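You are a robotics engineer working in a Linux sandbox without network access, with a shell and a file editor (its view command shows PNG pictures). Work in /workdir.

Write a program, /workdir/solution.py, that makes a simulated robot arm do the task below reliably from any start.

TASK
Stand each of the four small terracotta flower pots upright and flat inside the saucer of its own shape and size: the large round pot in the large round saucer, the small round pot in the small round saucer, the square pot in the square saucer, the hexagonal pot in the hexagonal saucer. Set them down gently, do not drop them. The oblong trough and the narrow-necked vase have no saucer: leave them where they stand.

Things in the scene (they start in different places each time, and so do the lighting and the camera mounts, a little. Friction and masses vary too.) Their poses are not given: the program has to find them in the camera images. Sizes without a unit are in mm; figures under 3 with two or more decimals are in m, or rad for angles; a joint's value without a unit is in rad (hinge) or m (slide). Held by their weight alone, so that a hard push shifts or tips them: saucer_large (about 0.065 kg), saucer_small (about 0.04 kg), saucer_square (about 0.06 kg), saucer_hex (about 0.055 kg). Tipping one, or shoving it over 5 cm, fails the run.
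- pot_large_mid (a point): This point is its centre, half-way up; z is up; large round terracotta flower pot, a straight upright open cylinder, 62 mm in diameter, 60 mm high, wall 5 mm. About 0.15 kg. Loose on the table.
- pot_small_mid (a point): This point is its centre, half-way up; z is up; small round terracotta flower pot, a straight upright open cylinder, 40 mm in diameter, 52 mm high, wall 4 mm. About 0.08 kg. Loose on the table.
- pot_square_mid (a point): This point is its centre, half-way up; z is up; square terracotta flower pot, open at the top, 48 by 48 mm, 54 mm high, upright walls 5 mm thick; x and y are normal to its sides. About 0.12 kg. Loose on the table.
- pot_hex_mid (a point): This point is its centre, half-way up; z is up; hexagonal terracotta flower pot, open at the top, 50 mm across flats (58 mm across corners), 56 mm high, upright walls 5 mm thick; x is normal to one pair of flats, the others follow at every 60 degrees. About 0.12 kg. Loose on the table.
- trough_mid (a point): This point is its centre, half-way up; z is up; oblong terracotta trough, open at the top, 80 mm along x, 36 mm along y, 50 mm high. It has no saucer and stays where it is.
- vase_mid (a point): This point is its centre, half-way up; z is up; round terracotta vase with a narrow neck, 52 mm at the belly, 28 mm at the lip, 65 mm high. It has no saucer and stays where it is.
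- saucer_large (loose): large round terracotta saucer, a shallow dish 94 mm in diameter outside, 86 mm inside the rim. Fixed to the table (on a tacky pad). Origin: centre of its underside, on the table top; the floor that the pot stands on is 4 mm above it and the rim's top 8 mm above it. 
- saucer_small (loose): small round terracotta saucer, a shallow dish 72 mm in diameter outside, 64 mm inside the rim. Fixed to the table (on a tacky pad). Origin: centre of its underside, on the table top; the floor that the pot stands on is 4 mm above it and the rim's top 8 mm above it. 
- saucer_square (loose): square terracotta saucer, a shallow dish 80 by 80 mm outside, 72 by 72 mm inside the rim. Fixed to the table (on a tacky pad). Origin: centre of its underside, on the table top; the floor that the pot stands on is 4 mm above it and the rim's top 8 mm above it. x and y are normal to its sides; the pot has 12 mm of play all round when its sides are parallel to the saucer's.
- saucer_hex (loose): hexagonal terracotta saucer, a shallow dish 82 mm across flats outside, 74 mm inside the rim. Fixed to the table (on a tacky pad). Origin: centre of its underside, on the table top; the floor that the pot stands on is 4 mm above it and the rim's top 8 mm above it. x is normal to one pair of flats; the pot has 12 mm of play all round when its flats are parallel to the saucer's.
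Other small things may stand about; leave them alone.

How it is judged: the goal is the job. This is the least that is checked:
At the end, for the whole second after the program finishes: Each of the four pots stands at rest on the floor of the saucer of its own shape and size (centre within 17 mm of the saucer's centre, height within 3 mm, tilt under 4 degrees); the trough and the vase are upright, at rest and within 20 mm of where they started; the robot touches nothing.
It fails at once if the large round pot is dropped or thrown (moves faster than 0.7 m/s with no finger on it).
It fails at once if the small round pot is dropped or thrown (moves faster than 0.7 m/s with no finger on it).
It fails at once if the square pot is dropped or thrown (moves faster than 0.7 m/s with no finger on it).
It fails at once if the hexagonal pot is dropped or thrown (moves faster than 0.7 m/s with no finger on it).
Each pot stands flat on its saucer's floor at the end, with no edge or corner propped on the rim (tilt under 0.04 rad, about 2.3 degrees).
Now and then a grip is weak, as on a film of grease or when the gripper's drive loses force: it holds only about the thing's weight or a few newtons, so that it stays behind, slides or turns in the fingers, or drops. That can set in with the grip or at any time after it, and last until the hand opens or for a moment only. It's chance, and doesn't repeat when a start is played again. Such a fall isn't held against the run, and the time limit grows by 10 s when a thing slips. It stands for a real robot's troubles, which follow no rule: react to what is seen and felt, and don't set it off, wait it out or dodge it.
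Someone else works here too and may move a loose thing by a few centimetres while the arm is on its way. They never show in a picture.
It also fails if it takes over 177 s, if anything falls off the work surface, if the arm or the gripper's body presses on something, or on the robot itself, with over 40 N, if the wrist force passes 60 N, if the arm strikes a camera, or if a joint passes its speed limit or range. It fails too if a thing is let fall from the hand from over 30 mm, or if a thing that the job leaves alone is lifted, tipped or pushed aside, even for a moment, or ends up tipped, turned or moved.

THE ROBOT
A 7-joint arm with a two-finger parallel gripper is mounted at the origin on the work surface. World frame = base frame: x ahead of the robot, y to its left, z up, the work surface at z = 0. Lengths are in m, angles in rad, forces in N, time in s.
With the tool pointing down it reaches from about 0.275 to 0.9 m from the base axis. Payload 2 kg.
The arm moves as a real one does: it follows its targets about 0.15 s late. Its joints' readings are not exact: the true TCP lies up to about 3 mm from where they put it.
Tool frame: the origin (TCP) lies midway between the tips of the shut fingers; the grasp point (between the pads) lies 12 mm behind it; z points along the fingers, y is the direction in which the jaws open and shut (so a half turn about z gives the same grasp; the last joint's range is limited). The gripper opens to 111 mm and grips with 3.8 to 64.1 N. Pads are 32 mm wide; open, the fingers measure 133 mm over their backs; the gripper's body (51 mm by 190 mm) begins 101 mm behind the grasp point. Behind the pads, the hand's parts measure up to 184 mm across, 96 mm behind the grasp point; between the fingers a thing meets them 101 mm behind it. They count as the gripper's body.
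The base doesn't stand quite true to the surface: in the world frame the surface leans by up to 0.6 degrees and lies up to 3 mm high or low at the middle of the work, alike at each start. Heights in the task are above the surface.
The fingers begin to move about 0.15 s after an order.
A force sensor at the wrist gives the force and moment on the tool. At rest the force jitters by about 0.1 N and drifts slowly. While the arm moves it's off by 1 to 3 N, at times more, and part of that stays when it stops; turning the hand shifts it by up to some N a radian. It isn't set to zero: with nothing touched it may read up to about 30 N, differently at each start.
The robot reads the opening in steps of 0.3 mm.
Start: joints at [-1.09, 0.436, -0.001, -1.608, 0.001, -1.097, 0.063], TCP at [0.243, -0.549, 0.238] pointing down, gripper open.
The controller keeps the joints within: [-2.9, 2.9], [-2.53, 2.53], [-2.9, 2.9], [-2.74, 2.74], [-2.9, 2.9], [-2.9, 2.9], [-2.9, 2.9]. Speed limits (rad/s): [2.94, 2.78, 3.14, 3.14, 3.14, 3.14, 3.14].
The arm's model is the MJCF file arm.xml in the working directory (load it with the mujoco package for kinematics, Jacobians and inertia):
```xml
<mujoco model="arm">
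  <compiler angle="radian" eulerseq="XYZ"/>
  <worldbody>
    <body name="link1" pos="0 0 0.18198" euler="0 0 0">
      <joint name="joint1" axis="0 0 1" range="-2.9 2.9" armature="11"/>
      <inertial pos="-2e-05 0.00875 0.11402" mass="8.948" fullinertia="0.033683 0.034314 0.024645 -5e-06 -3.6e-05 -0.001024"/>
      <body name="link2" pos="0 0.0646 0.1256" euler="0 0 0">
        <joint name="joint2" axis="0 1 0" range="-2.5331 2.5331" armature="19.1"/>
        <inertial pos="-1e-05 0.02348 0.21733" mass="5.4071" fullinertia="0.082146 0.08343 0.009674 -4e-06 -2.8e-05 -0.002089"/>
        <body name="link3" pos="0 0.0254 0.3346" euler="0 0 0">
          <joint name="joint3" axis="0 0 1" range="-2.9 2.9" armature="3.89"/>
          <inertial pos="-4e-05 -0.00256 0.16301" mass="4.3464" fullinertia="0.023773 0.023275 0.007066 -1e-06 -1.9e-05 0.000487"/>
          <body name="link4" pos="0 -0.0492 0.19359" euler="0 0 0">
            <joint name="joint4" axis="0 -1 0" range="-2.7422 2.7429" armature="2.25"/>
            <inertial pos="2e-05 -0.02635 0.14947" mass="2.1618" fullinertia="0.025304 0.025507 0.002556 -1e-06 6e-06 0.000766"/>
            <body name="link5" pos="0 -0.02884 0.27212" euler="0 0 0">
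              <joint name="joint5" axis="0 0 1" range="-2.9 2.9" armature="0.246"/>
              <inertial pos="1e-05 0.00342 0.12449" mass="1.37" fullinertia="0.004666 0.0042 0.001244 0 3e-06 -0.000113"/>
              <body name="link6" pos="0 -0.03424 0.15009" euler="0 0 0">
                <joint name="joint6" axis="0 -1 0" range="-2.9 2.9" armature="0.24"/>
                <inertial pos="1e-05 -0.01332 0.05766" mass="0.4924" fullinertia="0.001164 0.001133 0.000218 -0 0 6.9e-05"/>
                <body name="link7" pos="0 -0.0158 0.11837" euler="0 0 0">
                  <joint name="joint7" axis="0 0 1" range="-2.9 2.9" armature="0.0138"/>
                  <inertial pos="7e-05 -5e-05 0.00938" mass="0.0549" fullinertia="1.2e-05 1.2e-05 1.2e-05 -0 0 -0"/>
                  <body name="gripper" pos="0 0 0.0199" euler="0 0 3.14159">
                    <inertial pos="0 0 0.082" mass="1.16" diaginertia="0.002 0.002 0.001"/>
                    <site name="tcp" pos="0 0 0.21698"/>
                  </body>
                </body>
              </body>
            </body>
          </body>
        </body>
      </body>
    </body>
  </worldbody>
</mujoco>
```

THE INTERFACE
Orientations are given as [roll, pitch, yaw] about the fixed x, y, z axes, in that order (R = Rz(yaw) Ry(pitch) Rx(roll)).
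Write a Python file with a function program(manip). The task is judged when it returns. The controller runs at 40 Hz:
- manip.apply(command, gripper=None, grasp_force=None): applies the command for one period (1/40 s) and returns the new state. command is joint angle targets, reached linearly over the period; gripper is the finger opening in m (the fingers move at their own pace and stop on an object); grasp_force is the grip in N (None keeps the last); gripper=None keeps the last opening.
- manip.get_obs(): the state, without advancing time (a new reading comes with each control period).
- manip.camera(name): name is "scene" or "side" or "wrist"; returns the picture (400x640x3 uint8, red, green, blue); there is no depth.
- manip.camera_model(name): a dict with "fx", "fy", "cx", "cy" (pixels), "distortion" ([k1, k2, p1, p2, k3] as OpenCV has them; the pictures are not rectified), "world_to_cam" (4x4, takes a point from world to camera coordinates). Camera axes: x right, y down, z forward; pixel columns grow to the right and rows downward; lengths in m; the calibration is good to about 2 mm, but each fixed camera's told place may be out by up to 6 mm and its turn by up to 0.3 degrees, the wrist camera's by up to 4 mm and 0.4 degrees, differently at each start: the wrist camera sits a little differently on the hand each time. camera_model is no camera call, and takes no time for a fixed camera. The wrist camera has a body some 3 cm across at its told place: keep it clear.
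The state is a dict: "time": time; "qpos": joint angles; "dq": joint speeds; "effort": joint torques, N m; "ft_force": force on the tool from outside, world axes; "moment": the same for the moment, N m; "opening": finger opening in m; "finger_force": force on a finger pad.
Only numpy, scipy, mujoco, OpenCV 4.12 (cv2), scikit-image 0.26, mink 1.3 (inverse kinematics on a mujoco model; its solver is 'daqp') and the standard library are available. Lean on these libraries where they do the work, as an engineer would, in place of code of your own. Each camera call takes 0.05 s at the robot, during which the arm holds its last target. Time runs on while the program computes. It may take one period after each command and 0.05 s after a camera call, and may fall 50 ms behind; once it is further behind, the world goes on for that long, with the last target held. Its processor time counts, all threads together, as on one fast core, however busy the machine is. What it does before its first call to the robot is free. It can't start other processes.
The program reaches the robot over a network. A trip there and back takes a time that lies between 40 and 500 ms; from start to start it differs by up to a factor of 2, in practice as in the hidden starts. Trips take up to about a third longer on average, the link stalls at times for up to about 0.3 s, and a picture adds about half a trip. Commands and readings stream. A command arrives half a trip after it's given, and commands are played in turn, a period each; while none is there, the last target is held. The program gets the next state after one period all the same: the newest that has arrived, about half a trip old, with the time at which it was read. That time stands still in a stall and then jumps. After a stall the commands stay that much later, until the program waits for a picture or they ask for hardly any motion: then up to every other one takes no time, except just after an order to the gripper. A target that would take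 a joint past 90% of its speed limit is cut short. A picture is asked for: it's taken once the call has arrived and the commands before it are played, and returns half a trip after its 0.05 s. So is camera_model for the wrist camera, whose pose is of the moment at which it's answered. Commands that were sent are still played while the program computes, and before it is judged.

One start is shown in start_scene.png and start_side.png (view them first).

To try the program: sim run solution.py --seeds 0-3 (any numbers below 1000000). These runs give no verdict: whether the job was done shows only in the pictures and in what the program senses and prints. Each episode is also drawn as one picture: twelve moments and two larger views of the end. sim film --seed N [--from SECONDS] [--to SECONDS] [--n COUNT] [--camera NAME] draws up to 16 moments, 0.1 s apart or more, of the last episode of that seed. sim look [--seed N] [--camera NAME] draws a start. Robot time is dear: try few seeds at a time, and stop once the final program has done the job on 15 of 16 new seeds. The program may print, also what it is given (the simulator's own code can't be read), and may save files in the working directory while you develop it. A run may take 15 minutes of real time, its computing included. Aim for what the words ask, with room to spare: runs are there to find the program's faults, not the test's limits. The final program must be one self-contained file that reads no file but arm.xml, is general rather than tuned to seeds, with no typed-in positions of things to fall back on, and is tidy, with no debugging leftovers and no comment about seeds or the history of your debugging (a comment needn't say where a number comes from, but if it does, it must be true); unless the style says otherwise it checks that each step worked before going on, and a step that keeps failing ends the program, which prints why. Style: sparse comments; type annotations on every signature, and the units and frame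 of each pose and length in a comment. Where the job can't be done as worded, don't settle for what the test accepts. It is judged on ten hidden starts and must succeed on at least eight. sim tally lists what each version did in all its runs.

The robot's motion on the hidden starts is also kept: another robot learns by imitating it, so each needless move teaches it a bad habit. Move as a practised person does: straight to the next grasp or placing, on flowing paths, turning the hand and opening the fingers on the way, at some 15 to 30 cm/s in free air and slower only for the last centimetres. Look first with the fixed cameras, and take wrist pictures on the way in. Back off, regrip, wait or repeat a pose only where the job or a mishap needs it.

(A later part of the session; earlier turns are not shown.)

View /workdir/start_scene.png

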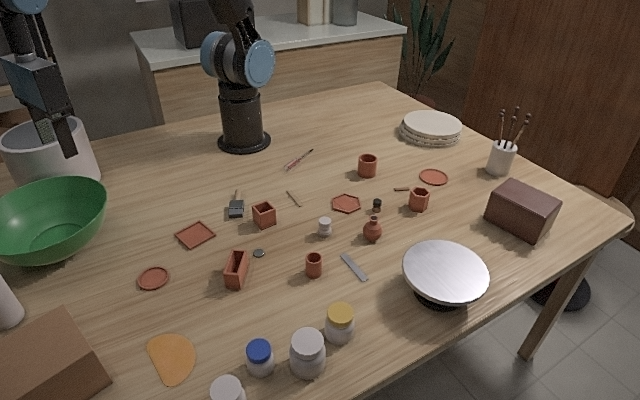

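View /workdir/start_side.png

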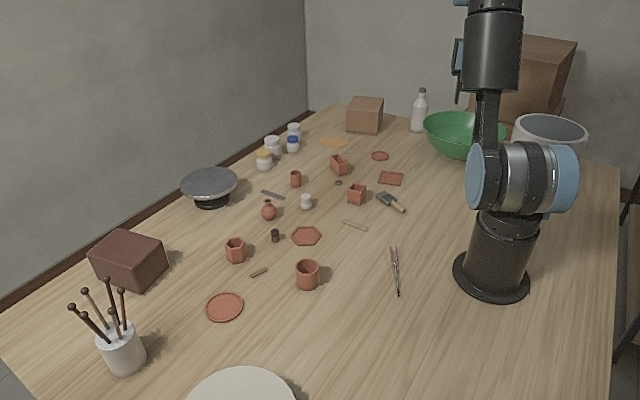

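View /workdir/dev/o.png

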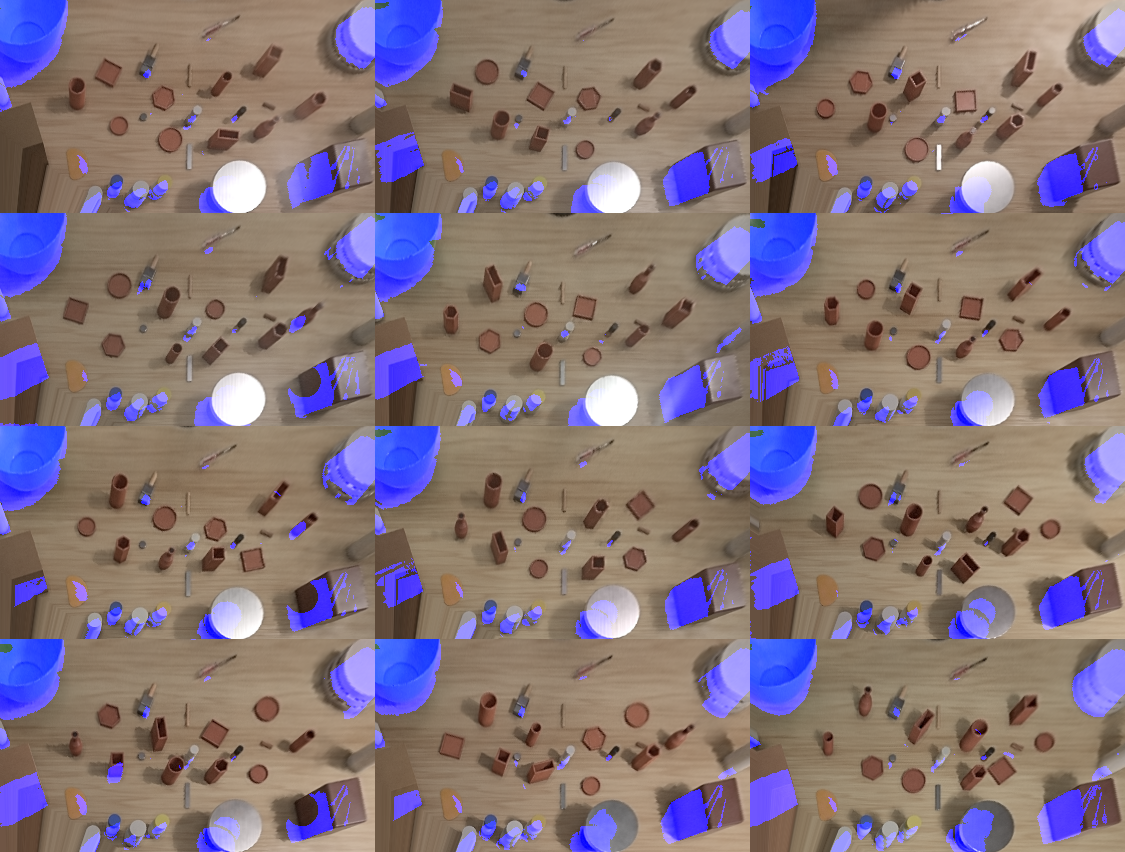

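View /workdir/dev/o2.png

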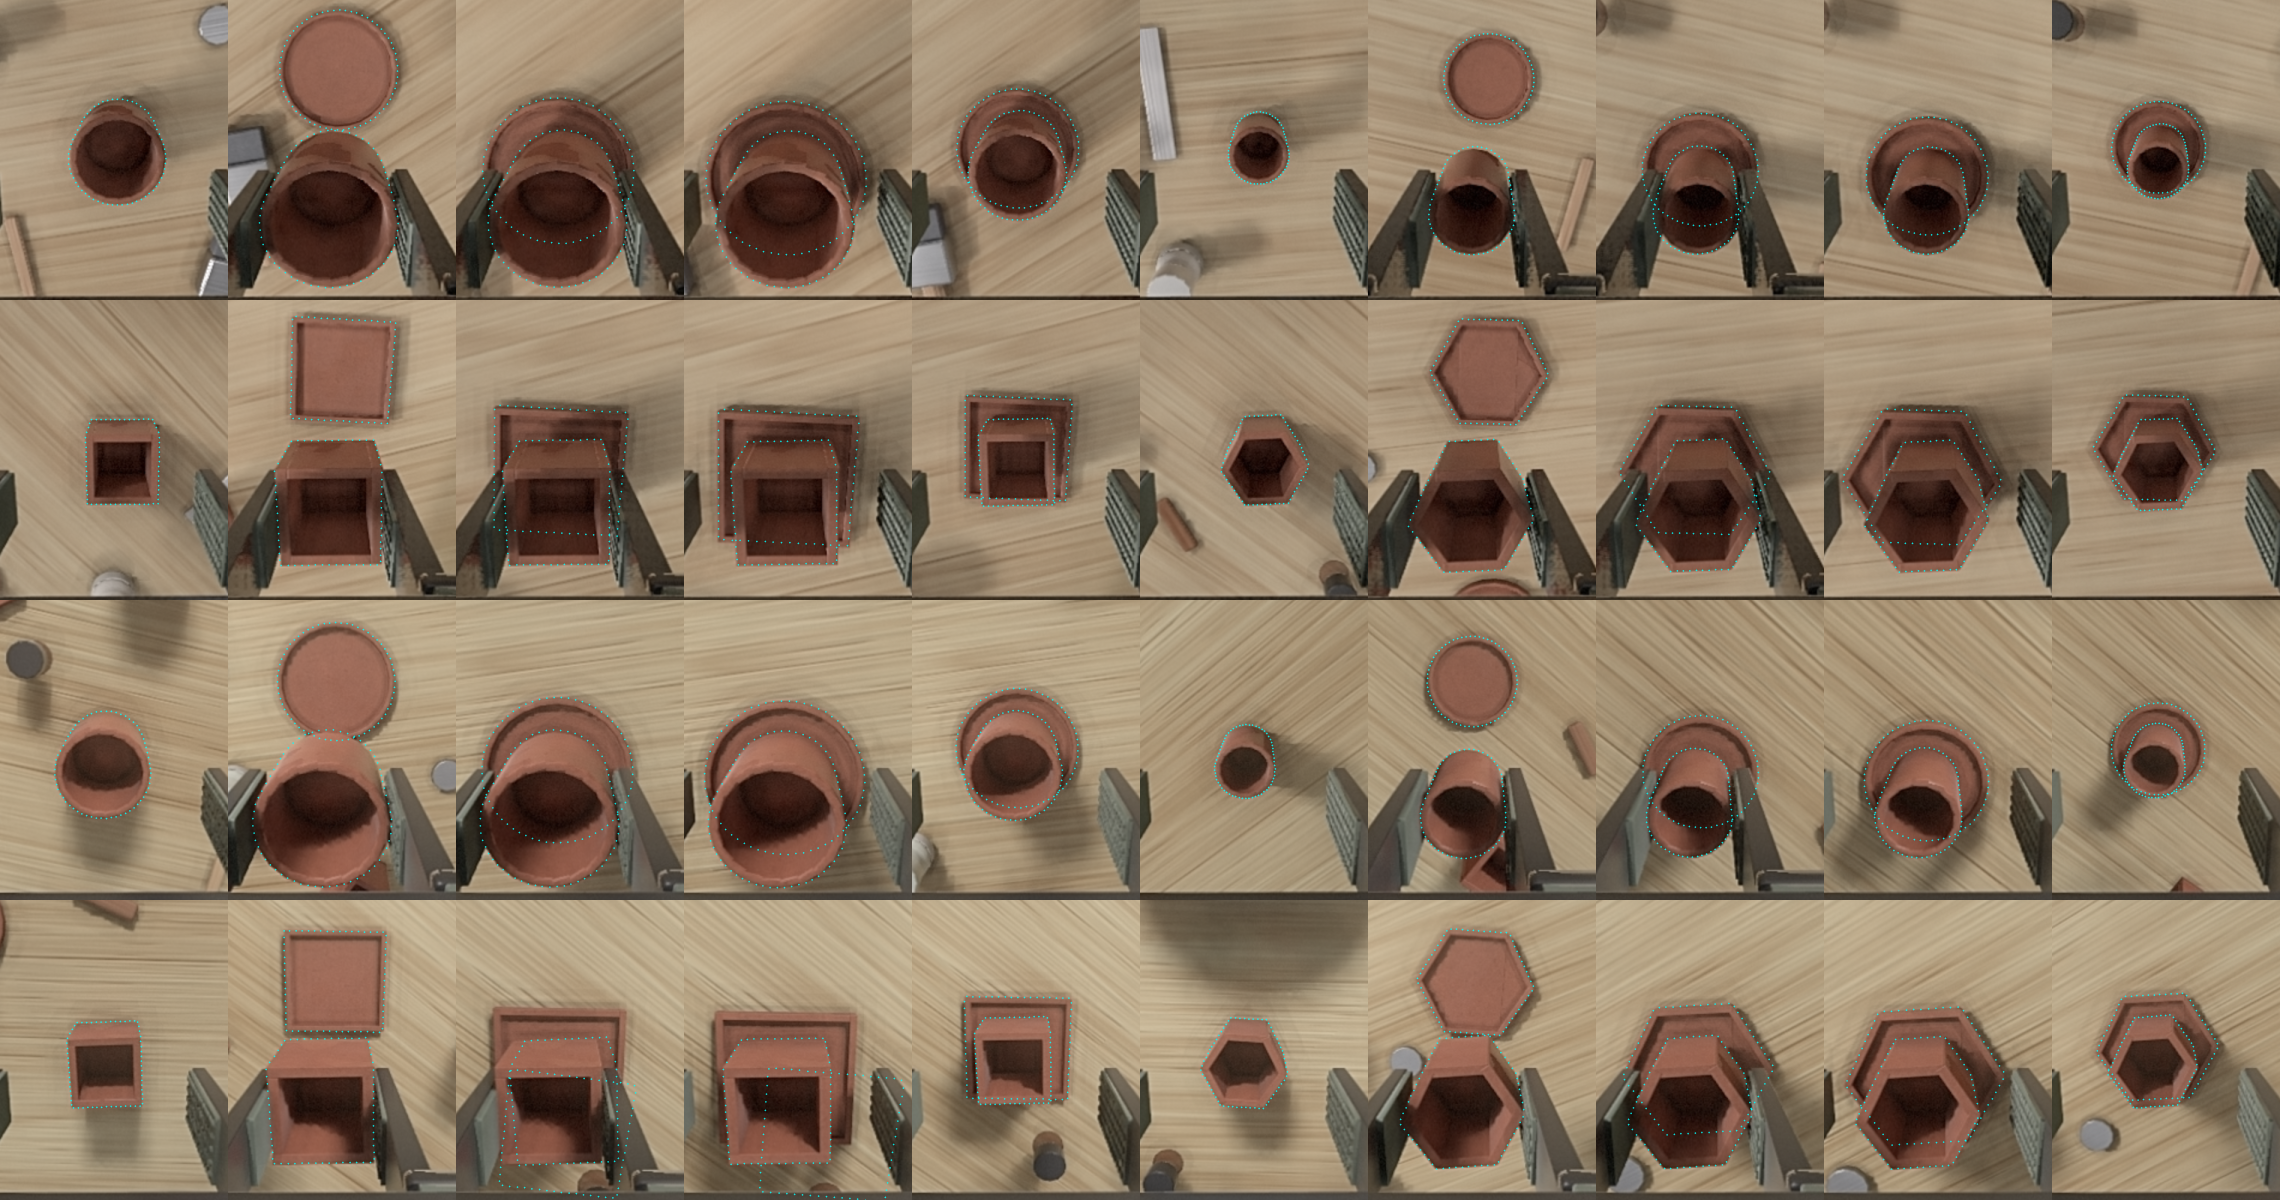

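```bash
cd /workdir; cat > dev/ed.py <<'E'
s=open('solution.py').read()
def rep(a,b):
    global s
    assert s.count(a)==1,(s.count(a),a)
    s=s.replace(a,b)
def between(a,b,new):
    global s
    i=s.index(a);j=s.index(b,i) if b else len(s);s=s[:i]+new+s[j:]
def save(): open('solution.py','w').write(s)
E
PYTHONPATH=dev python - <<'E'
from ed import *
rep("radius = width / 2 / np.cos(np.pi / count)","radius = width / 2 / np.cos(np.pi / count) if sides else width / 2")
rep("level = 0.55 * np.clip(cv2.dilate(cv2.blur(redness, (3, 3)), np.ones((7, 7))), 0.13, 0.34)","level = 0.42 * np.clip(cv2.dilate(cv2.blur(redness, (3, 3)), np.ones((7, 7))), 0.16, 0.32)")
between("        shifts = np.zeros((len(poses), 2))","    def misfit",'''        jacobian = np.dstack([normals, np.ones(normals.shape[:2])])
        moves = np.zeros((len(poses), 1, 3))  # pixels: a shift, and a little growth to allow for blur
        for scale in (8, 5, 3, 2, 1.5, 1, 1):
            field = sample(self.field, pixels + moves[..., :2] + moves[..., 2:] * normals)
            facing = (field[..., 1:] * normals).sum(-1) > 0.3
            weights = facing / (1 + (field[..., 0] ** 2 + 0.3 * moves[..., 2] ** 2) / scale ** 2)
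            weighted = (jacobian * weights[..., None]).mT
            spring = np.diag([0, 0, 20 * scale ** 2])
            moves -= np.linalg.solve(weighted @ jacobian + spring + 0.1 * np.eye(3),
                                     weighted @ field[..., :1] + spring @ moves.mT).mT
        return 1 - weights.mean(1), moves[:, 0, :2]

''')
rep("        cost = np.where(sample(self.hidden, pixels), 0.25, cost).mean(1)\n","""        seen = sample(self.hidden, pixels) == 0
        cost = ((cost * seen).sum(1) + 4) / (seen.sum(1) + 4)
""")
rep("yaws = shape.yaws()[::2]","yaws = shape.yaws()")
rep("GOOD_FIT, POOR_FIT = 0.3, 0.6","GOOD_FIT, POOR_FIT = 0.42, 0.56")
between("    def move(self",None,'''    def move(self, legs: list[Leg], attitude: Array, turning: tuple[int, int] = (0, 1),
             stop: Callable[[], bool] | None = None) -> bool:
        """Follow the legs, braking once `stop` is true; tells whether it got to the end."""
        calm = np.array(self.state["ft_force"])
        for pose in self.plan(legs, attitude, turning):
            stride = pose[:3, 3] - self.target[:3, 3]
            self.step(pose)
            if np.linalg.norm(self.state["ft_force"] - calm) > BUMP_FORCE:
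                self.target = pose_at(0.004 * UP) @ self.pose()
                self.wait_for(lambda: np.linalg.norm(self.state["ft_force"] - calm) < 2 * TOUCH_FORCE)
                raise Mishap("the hand bumped into something")
            calm += 0.05 * (self.state["ft_force"] - calm)
            if stop and stop():
                for share in np.linspace(1, 0, int(np.linalg.norm(stride) / BRAKING / PERIOD ** 2)):
                    self.step(pose_at(share * stride) @ self.target)
                return False
        return True

    def travel(self, goal: Array, stop: Callable[[], bool] | None = None) -> bool:
        """Take the hand to the pose `goal`, gaining any height first and giving it up last."""
        here, there = self.target[:3, 3], goal[:3, 3]
        if there[2] > here[2]:
            return self.move([(at_height(here, there[2]), BRISK), (there, FAST)], goal, (1, 2), stop)
        share = min(0.4, 0.2 / max(gap(self.target, goal), 1e-3))
        return self.move([(at_height(there + share * (here - there), here[2]), FAST), (there, FAST)], goal, (0, 2), stop)

    def hand_parts(self) -> list[Array]:
        """Corners (m, tool frame) of boxes round the fingers and the gripper's body."""
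        finger = self.state["opening"] / 2 + np.array([-0.003, 0.016])
        boxes = [((-0.019, 0.019), side * finger, (-0.11, 0.003)) for side in (1, -1)]
        boxes.append(((-0.1, 0.02), (-0.1, 0.1), (-0.15, -0.11)))
        return [np.array(list(itertools.product(*box))) for box in boxes]

    def sees(self, points: Array, load: Array) -> Array:
        """Which points the wrist camera sees past the hand and the corners `load` (all m, tool frame)."""
        def flat(tool_points: Array) -> Array:
            rays = transform(self.tool_to_cam, tool_points)
            return rays[..., :2] / rays[..., 2:]

        return np.all([Delaunay(flat(part)).find_simplex(flat(points)) < 0 for part in (*self.hand_parts(), load)], 0)

    def look(self) -> View:
        picture = self.manip.camera("wrist")
        self.state = self.manip.get_obs()
        hand = self.pose()
        view = View(picture, {**self.lens, "world_to_cam": self.tool_to_cam @ np.linalg.inv(hand)})
        for part in self.hand_parts():
            view.hide(transform(hand, part))
        return view


def jaw_yaws(shape: Shape, pose: Array) -> Array:
    """Hand yaws (rad) within the last joint's range that put the jaws square to the thing's flats."""
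    count = shape.sides or 36
    yaws = yaw_of(pose) + np.pi / 2 + np.arange(count) * 2 * np.pi / count
    outward = bearing(pose[:3, 3])
    twists = wrap(yaws - outward)
    return outward + twists[np.abs(twists) < MAX_TWIST]


class Job:
    def __init__(self, manip: Any) -> None:
        self.manip = manip
        self.arm = Arm(manip)
        views = self.fixed_views()
        self.things = survey(views)  # last known poses
        self.clutter = find_clutter(views, self.things)
        self.held: Array | None = None  # pose of the pot in the fingers, tool frame
        self.height_doubt = 0.0  # m, how far off the expected touchdown height may be

    def fixed_views(self) -> list[View]:
        return [View(self.manip.camera(name), self.manip.camera_model(name)) for name in ("scene", "side")]

    def run(self) -> None:
        tries: Counter[Shape] = Counter()
        pending = list(SAUCER_OF)
        while pending:
            for pot in min(itertools.permutations(pending), key=self.idle_distance):
                while True:
                    tries[pot] += 1
                    if tries[pot] > MAX_TRIES:
                        raise Mishap(f"the {pot.name} is not in its saucer after {MAX_TRIES} tries")
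                    if self.attempt(pot):
                        break
            self.arm.move([(at_height(self.arm.target[:3, 3], CLEAR_HEIGHT + 0.02), BRISK)], self.arm.target)
            views = [self.arm.look(), *self.fixed_views()]
            pending = [pot for pot in SAUCER_OF if not any(self.still_there(view, pot) for view in views)]
            for pot in pending:
                print(f"{pot.name}: not seen where it was put")

    def idle_distance(self, order: tuple[Shape, ...]) -> float:
        """Way (m) that the hand travels empty if it takes the pots in this order."""
        starts = [self.arm.target, *(self.things[SAUCER_OF[pot]] for pot in order)]
        return sum(gap(start, self.things[pot]) for start, pot in zip(starts, order))

    def still_there(self, view: View, pot: Shape) -> bool:
        """Whether the outlines of pot and saucer lie on terracotta, give or take the camera's error."""
        points = np.vstack([view.outline(transform(self.things[shape], shape.corners))[0]
                            for shape in (pot, SAUCER_OF[pot])])
        distance = sample(view.distance, view.project(points + level_offsets(0.02, 0.002)[:, None]))
        return bool((distance > 1.5).mean(1).min() < 0.06)

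    def attempt(self, pot: Shape) -> bool:
        try:
            if self.held is None:
                view = self.approach(pot)
                if self.already_seated(view, pot):
                    return True
                self.grasp(pot)
            self.carry(pot)
            self.set_down(pot)
            self.release(pot)
            return True
        except Mishap as mishap:
            print(f"{pot.name}: {mishap}")
            return False

    def find(self, view: View, shape: Shape) -> None:
        """Update the thing's pose from a wrist picture."""
        misfit, pose = view.locate(shape, self.things[shape], SEARCH_RADIUS)
        family = list(SAUCER_OF if shape in SAUCER_OF else SAUCER_OF.values())
        others = [other for other in (*family, TROUGH, VASE) if other is not shape]
        if misfit > GOOD_FIT:
            if any(gap(pose, self.things[other]) < 0.03 for other in others):
                self.search(shape)
            fits = {other: view.locate(other, pose, 0.015) for other in family if other is not shape}
            rival = min(fits, key=lambda other: fits[other][0])
            if fits[rival][0] < min(GOOD_FIT, misfit - 0.1):
                self.things[shape], self.things[rival] = self.things[rival], fits[rival][1]
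                raise Mishap(f"the {rival.name} was taken for the {shape.name}")
            if misfit > POOR_FIT:
                self.search(shape)
        self.things[shape] = pose

    def search(self, shape: Shape) -> NoReturn:
        """Seek a thing that the wrist camera has missed with the fixed cameras, for the next try."""
        views = self.fixed_views()
        others = [pose for other, pose in self.things.items() if other is not shape]
        fits = [fit_site(views, shape, site) for site in find_sites(views)
                if min(gap(pose_at(site), pose) for pose in others) > 0.035]
        misfit, pose = min(fits, key=lambda fit: fit[0], default=(1.0, None))
        if misfit < 0.75:
            self.things[shape] = pose
        raise Mishap(f"the {shape.name} is not standing where it was expected")

    def crowding(self, pot: Shape, point: Array, yaws: Array) -> Array:
        """A cost for each hand yaw (rad) that brings the open fingers at `point` (m) near other things."""
        tall = [transform(self.things[shape], shape.corners) for shape in (*SAUCER_OF, TROUGH, VASE) if shape is not pot]
        obstacles = KDTree(np.vstack([self.clutter, *tall])[:, :2])
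        back = (pot.width + JAW_ROOM) / 2 + 0.012
        fingers = np.array(list(itertools.product((-0.016, 0, 0.016), (-back, back), [0])))  # m, tool frame
        room = obstacles.query([transform(pose_at(point, yaw), fingers)[:, :2] for yaw in yaws])[0].min(1)
        return 4 * np.maximum(0, 1 - room / 0.03) ** 2

    def turn_cost(self, start: Array, start_yaw: Array | float, end: Array, end_yaw: Array) -> Array:
        """Cost of going between two points (m) and hand yaws (rad): mainly the last joint's travel."""
        start_twist, end_twist = wrap(start_yaw - bearing(start)), wrap(end_yaw - bearing(end))
        too_far = np.abs(end_twist + bearing(end) - start_twist - bearing(start)) > 3.0
        return np.abs(end_twist - start_twist) + 0.5 * end_twist ** 2 + 100 * too_far

    def placing_costs(self, pot: Shape, start: Array, start_yaw: Array | float) -> tuple[Array, Array]:
        """Hand yaws (rad) at the saucer and their costs, coming from `start` (m) and `start_yaw` (rad)."""
        saucer = self.things[SAUCER_OF[pot]]
        yaws = jaw_yaws(pot, saucer)
        return yaws, self.turn_cost(start, start_yaw, saucer[:3, 3], yaws) + self.crowding(pot, saucer[:3, 3], yaws)

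    def grasp_pose(self, pot: Shape) -> Array:
        hand, point = self.arm.target, self.things[pot][:3, 3]
        yaws = jaw_yaws(pot, self.things[pot])
        costs = (self.turn_cost(hand[:3, 3], yaw_of(hand), point, yaws) + self.crowding(pot, point, yaws)
                 + 0.8 * self.placing_costs(pot, point, yaws[:, None])[1].min(1))
        return pose_at(point + GRASP_HEIGHT * UP, yaws[costs.argmin()]) @ POINT_DOWN

    def approach(self, pot: Shape) -> View:
        """Bring the open hand nearly over the pot and locate it from there."""
        hover = self.grasp_pose(pot)
        back = self.arm.target[:3, 3] - hover[:3, 3]
        hover[:3, 3] = at_height(hover[:3, 3] + back * 0.012 / max(gap(hover, self.arm.target), 0.05), CLEAR_HEIGHT)
        self.arm.set_jaws(pot.width + JAW_ROOM)
        self.arm.travel(hover)
        view = self.arm.look()
        self.find(view, pot)
        return view

    def already_seated(self, view: View, pot: Shape) -> bool:
        saucer = SAUCER_OF[pot]
        if gap(self.things[pot], self.things[saucer]) > 0.06:
            return False
        view.hide(transform(self.things[pot], pot.corners))
        self.find(view, saucer)
        return play(pot, self.things[pot], self.things[saucer]) > 0.006

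    def grasp(self, pot: Shape) -> None:
        arm, hand = self.arm, self.grasp_pose(pot)
        above = at_height(hand[:3, 3], CLEAR_HEIGHT - 0.01)
        arm.move([(above, CAREFUL), (hand[:3, 3], CAREFUL)], hand)
        arm.set_jaws(0.0)
        openings: dict[float, float] = {}  # m, by the time of the reading

        def shut() -> bool:
            openings[arm.state["time"]] = arm.state["opening"]
            recent = list(openings.values())[-3:]
            return max(recent) < pot.width + JAW_ROOM - 0.003 and len(recent) == 3 and np.ptp(recent) < 0.0005

        if not arm.wait_for(shut) or abs(arm.state["opening"] - pot.width) > 0.004:
            opening = arm.state["opening"]
            self.release(pot)
            raise Mishap(f"the fingers shut to {1000 * opening:.0f} mm, which is not the pot's width")
        self.held = POINT_DOWN @ pose_at(-GRASP_HEIGHT * UP, np.pi / 2)
        self.height_doubt = 0.004 + 0.006 * gap(hand, self.things[SAUCER_OF[pot]])

    def lost(self, pot: Shape) -> bool:
        """Whether the fingers have shut past the pot; notes where it was last held."""
        if self.held is not None and self.arm.state["opening"] < pot.width - 0.008:
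            self.held = None
            self.things[pot] = pose_at(at_height(self.arm.pose()[:3, 3], 0.0), yaw_of(self.arm.pose()) + np.pi / 2)
            self.arm.set_jaws(pot.width + JAW_ROOM)
        return self.held is None

    def check_grip(self, pot: Shape) -> None:
        if self.lost(pot):
            raise Mishap("it slipped out of the fingers")

    def carry(self, pot: Shape) -> None:
        """Carry the pot to the point on the way to its saucer from which that shows past the pot."""
        saucer, here = SAUCER_OF[pot], self.arm.target[:3, 3]
        yaws, costs = self.placing_costs(pot, here, yaw_of(self.arm.target))
        hand = pose_at(at_height(self.things[saucer][:3, 3], CLEAR_HEIGHT + self.held[2, 3]), yaws[costs.argmin()]) @ POINT_DOWN
        offsets = level_offsets(0.09, 0.01)
        edge = transform(self.things[saucer], ring(12, saucer.width, saucer.height))
        seen = self.arm.sees(transform(np.linalg.inv(hand), edge - offsets[:, None]), transform(self.held, pot.corners))
        way = np.linalg.norm((hand[:3, 3] + offsets - here)[:, :2], axis=1) + 1.2 * np.linalg.norm(offsets, axis=1)
        hand[:3, 3] += offsets[np.argmin(way + np.maximum(0, 0.66 - seen.mean(1)))]
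        self.arm.travel(hand, lambda: self.lost(pot))
        self.check_grip(pot)

    def inspect(self, pot: Shape) -> Array:
        """Locate the pot in the fingers and its saucer in one wrist picture; returns the pot's pose."""
        view = self.arm.look()
        self.check_grip(pot)
        hand = self.arm.pose()
        axes = np.kron(np.eye(2), hand[:3, :3].T) * np.array([[0.002], [0.002], [0.003], [0], [0.06], [0]])
        misfit, pose = view.refine(pot, view.scan(pot, [hand @ self.held], level_offsets(0.006, 0.002)), axes[:2])
        if misfit > GOOD_FIT:
            pivot = transform(hand @ self.held, pot.height * UP)
            swings = [displaced(hand @ self.held, count * axes[4], pivot) for count in range(-9, 10, 3)]
            slides = np.mgrid[-0.018:0.019:0.003, -0.003:0.004:0.003, -0.016:0.033:0.004].reshape(3, -1).T  # m, tool frame
            slipped = view.refine(pot, view.scan(pot, swings, slides @ hand[:3, :3].T), axes[[0, 1, 2, 4]])
            if slipped[0] < misfit - 0.08:
                pose = slipped[1]
                self.height_doubt = 0.012
        self.held = np.linalg.inv(hand) @ pose
        view.hide(transform(pose, pot.corners))
        self.find(view, SAUCER_OF[pot])
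        return pose

    def set_down(self, pot: Shape) -> None:
        self.inspect(pot)
        for _ in range(3):
            touched = self.lower(pot)
            pose = self.inspect(pot)
            down = pose[2, 3] < FLOOR + (0.015 if touched else 0.006)
            if down and play(pot, pose, self.things[SAUCER_OF[pot]]) > 0.003:
                self.things[pot] = pose_at(at_height(pose[:3, 3], FLOOR), yaw_of(pose))
                return
            print(f"{pot.name}: not seated, setting it down again")
        raise Mishap("it does not seat in its saucer")

    def lower(self, pot: Shape) -> bool:
        """Lower the pot onto the saucer's floor; tells whether the touch was felt."""
        arm, saucer = self.arm, self.things[SAUCER_OF[pot]]
        yaw = yaw_of(arm.target @ self.held)
        seat = pose_at(saucer[:3, 3] + FLOOR * UP, yaw + wrap(yaw_of(saucer) - yaw, pot.sides))
        hand = seat @ np.linalg.inv(self.held)
        here, goal = arm.target[:3, 3], hand[:3, 3]
        slow = goal + (self.height_doubt + 0.001) * UP
        if here[2] > goal[2] + 0.05:
            legs = [(goal + 0.05 * UP, BRISK)]
        else:
            legs = [(at_height(here, goal[2] + 0.025), CAREFUL), (goal + 0.025 * UP, CAREFUL)]
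        turning = (len(legs) - 1, len(legs))
        legs += [(slow, 0.7 * CAREFUL), (goal - (self.height_doubt + 0.002) * UP, CREEP)]
        loads: list[float] = []  # N, upward

        def touched() -> bool:
            if arm.pose()[2, 3] < slow[2] + 0.02:
                if not loads:
                    arm.set_jaws(0.0, LANDING_GRIP)  # the pads then give before the pot is pressed hard
                loads.append(arm.state["ft_force"][2])
            return len(loads) > 4 and loads[-1] - np.median(loads[-16:]) > TOUCH_FORCE

        felt = not arm.move(legs, hand, turning, lambda: self.lost(pot) or touched())
        self.check_grip(pot)
        if felt:
            arm.step(pose_at((arm.pose()[2, 3] - arm.target[2, 3]) * UP) @ arm.target)
        return felt

    def release(self, pot: Shape) -> None:
        self.arm.set_jaws(pot.width + JAW_ROOM)
        self.held = None
        if not self.arm.wait_for(lambda: self.arm.state["opening"] > pot.width + 0.006):
            raise Mishap("the fingers do not open")


def program(manip: Any) -> None:
    cv2.setNumThreads(1)
    try:
        Job(manip).run()
        print("All four pots stand in their saucers.")
    except Mishap as mishap:
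        print(f"Giving up: {mishap}.")
''')
between("    def locate(self","    def not_wood",'''    def scan(self, shape: Shape, poses: list[Array], offsets: Array) -> Array:
        """The pose that fits best among `poses`, each under each offset (m, world)."""
        costs = np.array([self.misfit(shape, pose, offsets, 3.0) for pose in poses])
        pose, offset = np.unravel_index(costs.argmin(), costs.shape)
        return pose_at(offsets[offset]) @ poses[pose]

    def locate(self, shape: Shape, near: Array, radius: float) -> tuple[float, Array]:
        """Least misfit of the upright shape within `radius` (m) of the pose `near`, and its pose."""
        offsets = level_offsets(radius, 0.003)
        core = self.project(transform(near, ring(8, 0.75 * shape.width, shape.height)) + offsets[:, None])
        red, hidden = sample(self.distance, core) < 1, sample(self.hidden, core) > 0
        likely = ((red | hidden).sum(1) >= 7) & (red & ~hidden).any(1)
        if not likely.any():
            return 1.0, near
        start = self.scan(shape, [pose_at(near[:3, 3], yaw) for yaw in shape.yaws()], offsets[likely])
        return self.refine(shape, start, np.diag([0.002, 0.002, 0, 0, 0, 0.06])[[0, 1, 5] if shape.sides else [0, 1]])

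''')
rep("def play(",'''def level_offsets(radius: float, spacing: float) -> Array:
    """A disc of level offsets (m)."""
    steps = np.arange(-radius, radius + spacing / 2, spacing)
    offsets = np.stack(np.meshgrid(steps, steps, [0.0]), -1).reshape(-1, 3)
    return offsets[np.linalg.norm(offsets, axis=1) < radius + spacing / 2]


def play(''')
rep("import KDTree","import Delaunay, KDTree")
rep("Any, Callable","Any, Callable, NoReturn")
rep("TURN_RATE = 1.2  # rad/s\n","TURN_RATE = 1.2  # rad/s\nBRAKING = 1.2  # m/s^2\nMAX_TWIST = 1.9  # rad, hand yaw away from the direction in which the arm reaches\n")
rep('''        self.arm.set_jaws(pot.width + JAW_ROOM)
        self.arm.travel(hover)
''','''        # The jaws keep their width until they are clear of what they have just let go.
        self.arm.set_jaws(pot.width + JAW_ROOM, above=CLEAR_HEIGHT - 0.005)
        self.arm.travel(hover)
''')
between("    def set_jaws","    def step",'''    def set_jaws(self, opening: float, force: float = CARRY_GRIP, above: float = -np.inf) -> None:
        """Order an opening (m); it goes out with the first step whose world z (m) is over `above`."""
        self.order, self.order_height = {"gripper": opening, "grasp_force": force}, above

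''')
rep('''        self.state = self.manip.apply(self.commanded.q, **self.order)
        self.order = {}
''','''        order, self.order = (self.order, {}) if pose[2, 3] > self.order_height else ({}, self.order)
        self.state = self.manip.apply(self.commanded.q, **order)
''')
rep("        self.order: dict[str, float] = {}\n","        self.order: dict[str, float] = {}\n        self.order_height = 0.0  # m, world z\n")
save()
E
cat > dev/rec.py <<'E'

np.set_printoptions(precision=1,suppress=True,linewidth=200)
_T=[None]
def _now(): return f"{_T[0].get_obs()['time']:5.1f}"
_loc=View.locate
def _l(s,sh,near,r):
    c,p=_loc(s,sh,near,r);print(' ',_now(),'loc',sh.name,f'{c:.2f}',(p-near)[:2,3]*1000,'MOVED' if gap(p,near)>.018 else '');return c,p
View.locate=_l
_ref=View.refine;_R=[]
def _r(s,*a):
    o=_ref(s,*a);_R.append(round(o[0],2));return o
View.refine=_r
_ins=Job.inspect
def _i(s,pot):
    _R.clear();p=_ins(s,pot);print(' ',_now(),'held',_R[:-1],s.held[:3,3]*1000,f"tilt {s.held[0,2]:.2f} z {p[2,3]*1000:.1f} play {play(pot,p,s.things[SAUCER_OF[pot]])*1000:.1f}");return p
Job.inspect=_i
_low=Job.lower
def _lo(s,pot):
    f=_low(s,pot)
    if not f: print('  NOTOUCH')
    return f
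Job.lower=_lo
_program=program
def program(manip):
    import pickle
    L={'obs':[],'pics':[],'models':{}};_T[0]=manip
    class M:
        def apply(s,c,gripper=None,grasp_force=None):
            o=manip.apply(c,gripper,grasp_force);L['obs'].append(dict(o,cmd=np.array(c),g=gripper));return o
        def get_obs(s): return manip.get_obs()
        def camera(s,n):
            im=manip.camera(n);L['pics'].append((n,im,manip.get_obs()));return im
        def camera_model(s,n):
            m=manip.camera_model(n);L['models'].setdefault(n,(m,manip.get_obs()));return m
    try: _program(M())
    finally:
        k=int(abs(L['models']['scene'][0]['world_to_cam'][0,3])*1e7)%100000
        print('log',k);pickle.dump(L,open(f'/workdir/dev/data/r{k}.pkl','wb'))
E
export OMP_NUM_THREADS=1; python dev/c.py; python dev/e.py
```

```text
11 0.37 [0.09 0.07 0.17 0.12 0.1  0.02 0.13 0.06 0.08 0.15] [0.64 0.42 0.28 0.28 0.33 0.8  0.57 0.33 0.83 0.42]
11 0.33 [0.05 0.08 0.07 0.12 0.02 0.02 0.08 0.07 0.06 0.19] [0.62 0.48 0.37 0.37 0.38 0.7  0.62 0.38 0.61 0.48]
12 0.28 [0.1  0.05 0.11 0.05 0.05 0.05 0.12 0.05 0.14 0.15] [0.53 0.47 0.35 0.35 0.44 0.64 0.61 0.44 0.56 0.47]
12 0.35 [0.06 0.07 0.1  0.09 0.03 0.02 0.08 0.04 0.12 0.17] [0.49 0.47 0.16 0.16 0.43 0.67 0.61 0.43 0.47 0.47]
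10 0.29 [0.04 0.08 0.11 0.06 0.03 0.01 0.1  0.09 0.1  0.15] [0.57 0.44 0.39 0.39 0.37 0.96 0.58 0.37 0.83 0.44]
11 0.4 [0.09 0.11 0.12 0.08 0.03 0.02 0.04 0.07 0.22 0.12] [0.53 0.45 0.27 0.27 0.37 0.67 0.67 0.37 0.54 0.45]
12 0.29 [0.11 0.14 0.11 0.09 0.02 0.05 0.1  0.04 0.26 0.12] [0.52 0.45 0.52 0.52 0.42 0.64 0.64 0.42 0.39 0.46]
12 0.28 [0.05 0.08 0.07 0.06 0.02 0.01 0.08 0.05 0.11 0.12] [0.58 0.51 0.53 0.53 0.48 0.69 0.65 0.48 0.61 0.53]
12 0.33 [0.17 0.12 0.09 0.09 0.03 0.04 0.1  0.15 0.11 0.17] [0.5  0.43 0.43 0.43 0.36 0.65 0.55 0.36 0.56 0.43]
11 0.3 [0.14 0.09 0.11 0.08 0.04 0.03 0.12 0.04 0.08 0.11] [0.49 0.5  0.39 0.39 0.42 0.65 0.59 0.42 0.62 0.52]
12 0.33 [0.16 0.15 0.15 0.15 0.02 0.02 0.19 0.1  0.13 0.2 ] [0.49 0.35 0.28 0.28 0.36 0.68 0.53 0.36 0.54 0.35]
14 0.34 [0.09 0.09 0.1  0.12 0.05 0.02 0.1  0.05 0.22 0.15] [0.55 0.44 0.39 0.39 0.42 0.5  0.54 0.42 0.42 0.44]
large pot 0 0.11 | 0.19 [498.6 -99.3] 0.0 [5.9 8.7] [19.3 53.9 55.7 47.3]
large pot 1 0.04 | 0.29 [ 355.4 -244.5] 0.0 | 0.24 [ 402.7 -278.4] 0.0 [-1.1  1.8] [24.1 51.3 52.8 52.3]
large pot 2 0.04 | 0.44 [ 400.8 -278.8] 0.0 | 0.20 [ 403.4 -277.5] 0.0 [-1.1  1.7] 9.0
large pot 3 0.04 | 0.40 [ 400.  -278.3] 0.0 | 0.24 [ 402.5 -277.6] 0.0 [-1.8  1.8] 9.4
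large pot 4 0.03 | 0.34 [ 399.7 -277.2] 0.0 | 0.17 [ 402.  -276.4] 0.0 [-2.5  1.1] 9.5
small pot 0 0.08 | 0.16 [686.6 -76.7] 0.0 [6.9 9.4] [100.   16.4  70.2  70.4]
small pot 1 0.03 | 0.37 [443.2  92.6] 0.0 | 0.10 [494.3  95.1] 0.0 [0.1 2.7] [100.   10.   82.6  74.5]
small pot 2 0.04 | 0.44 [495.4  93.4] 0.0 | 0.16 [496.1  95.5] 0.0 [0.6 2. ] 9.8
small pot 3 0.03 | 0.34 [493.7  92.7] 0.0 | 0.13 [495.6  95. ] 0.0 [-0.9  2.1] 9.0
small pot 4 0.03 | 0.33 [492.8  93.3] 0.0 | 0.11 [494.2  95.4] 0.0 [-1.4  1.4] 9.4
square pot 0 0.10 | 0.24 [679.2  80. ] 45.0 [-2.7 11.6] [70.3 51.5 23.6 48. ]
square pot 1 0.12 | 0.27 [ 448.3 -430. ] -14.5 | 0.30 [ 503.4 -447. ] -17.9 [0.3 1.9] [59.9 52.7 30.2 43.9]
square pot 2 0.10 | 0.40 [ 501.5 -450.1] -14.5 | 0.23 [ 502.  -448.5] -17.6 [0.  1.8] 9.0
square pot 3 0.09 | 0.43 [ 500.4 -449.2] -14.4 | 0.27 [ 502.  -446.7] -17.8 [-1.   1.4] 7.8
square pot 4 0.06 | 0.38 [ 500.1 -448.2] -14.0 | 0.24 [ 501.5 -445.9] -18.1 [-1.3  0.4] 7.8
hexagonal pot 0 0.09 | 0.19 [623.9 294.6] -19.1 [-0.6 13.5] [69.7 47.5 54.2 18.8]
hexagonal pot 1 0.08 | 0.27 [ 581.1 -288.1] -4.5 | 0.30 [ 635.5 -302.6] -8.3 [-1.1  2.3] [61.1 53.  57.5 29.4]
hexagonal pot 2 0.08 | 0.36 [ 635.  -306.3] -5.6 | 0.17 [ 637.1 -301.6] -9.3 [-0.9  2.1] 6.1
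hexagonal pot 3 0.07 | 0.36 [ 633.7 -305.9] -5.8 | 0.21 [ 636.8 -301.5] -9.0 [-2.   2.1] 5.9
hexagonal pot 4 0.07 | 0.37 [ 633.1 -305.1] -6.0 | 0.19 [ 635.9 -300.5] -9.4 [-2.4  1.3] 5.8
large pot 0 0.12 | 0.22 [514.3 116.7] 0.0 [-3. -1.] [22.1 53.7 54.3 47.6]
large pot 1 0.05 | 0.42 [614.  -89.3] 0.0 | 0.20 [662.6 -98.1] 0.0 [-1.  -1.4] [19.7 52.9 57.5 52. ]
large pot 2 0.05 | 0.46 [660.9 -97.1] 0.0 | 0.15 [662.4 -97.2] 0.0 [-1.1 -1.4] 10.4
large pot 3 0.06 | 0.42 [660.2 -96.7] 0.0 | 0.17 [662.  -97.7] 0.0 [-1.6 -1.6] 9.9
large pot 4 0.04 | 0.41 [659.4 -96.2] 0.0 | 0.14 [660.8 -97.1] 0.0 [-2.1 -2. ] 10.3
small pot 0 0.08 | 0.24 [ 541.  -435.9] 0.0 [-2.9 -0.2] [100.   24.5  71.5  69.7]
small pot 1 0.05 | 0.37 [470.7 390.2] 0.0 | 0.24 [507.5 422.8] 0.0 [-1.3 -1.2] [100.   23.2  80.1  70.7]
small pot 2 0.04 | 0.44 [506.1 423.9] 0.0 | 0.15 [509.1 422.4] 0.0 [-1.1 -2.1] 8.6
small pot 3 0.03 | 0.39 [507.7 423.7] 0.0 | 0.15 [508.6 422.3] 0.0 [ 0.2 -1.3] 10.2
small pot 4 0.03 | 0.41 [506.5 422.8] 0.0 | 0.14 [507.6 421.9] 0.0 [-1.1 -1.2] 10.5
square pot 0 0.08 | 0.22 [412.5 309.8] 2.0 [-4.4  0.7] [72.4 53.2 22.4 53.6]
square pot 1 0.11 | 0.38 [582.9 224.3] 38.0 | 0.31 [623.  251.8] 37.4 [ 1.  -1.7] [53.2 52.8 31.  36.6]
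square pot 2 0.10 | 0.49 [620.8 254.3] 38.2 | 0.21 [622.3 252.1] 36.7 [ 0.8 -2. ] 8.7
square pot 3 0.10 | 0.47 [621.4 253.9] 38.4 | 0.20 [621.6 252.3] 36.0 [ 1.4 -1.6] 9.6
square pot 4 0.06 | 0.48 [620.2 253.2] 38.0 | 0.22 [620.4 252. ] 36.8 [ 0.1 -1.5] 10.4
hexagonal pot 0 0.09 | 0.25 [671.4 118.3] -3.9 [-3.1 -0.3] [71.4 50.  58.3 25.2]
hexagonal pot 1 0.09 | 0.31 [ 569.  -241.4] -18.4 | 0.33 [ 612.2 -260.6] -26.6 [ 1.1 -1.8] [52.9 49.4 53.3 33.2]
hexagonal pot 2 0.11 | 0.41 [ 612.1 -260.3] -26.0 | 0.20 [ 612.2 -260.8] -26.5 [ 1.1 -1.5] 11.3
hexagonal pot 3 0.10 | 0.41 [ 611.5 -259.1] -25.9 | 0.25 [ 610.9 -261.3] -26.0 [ 0.2 -2.3] 9.9
hexagonal pot 4 0.07 | 0.43 [ 611.  -258.4] -27.5 | 0.24 [ 610.6 -260.5] -25.8 [-0.4 -2.7] 9.6
```

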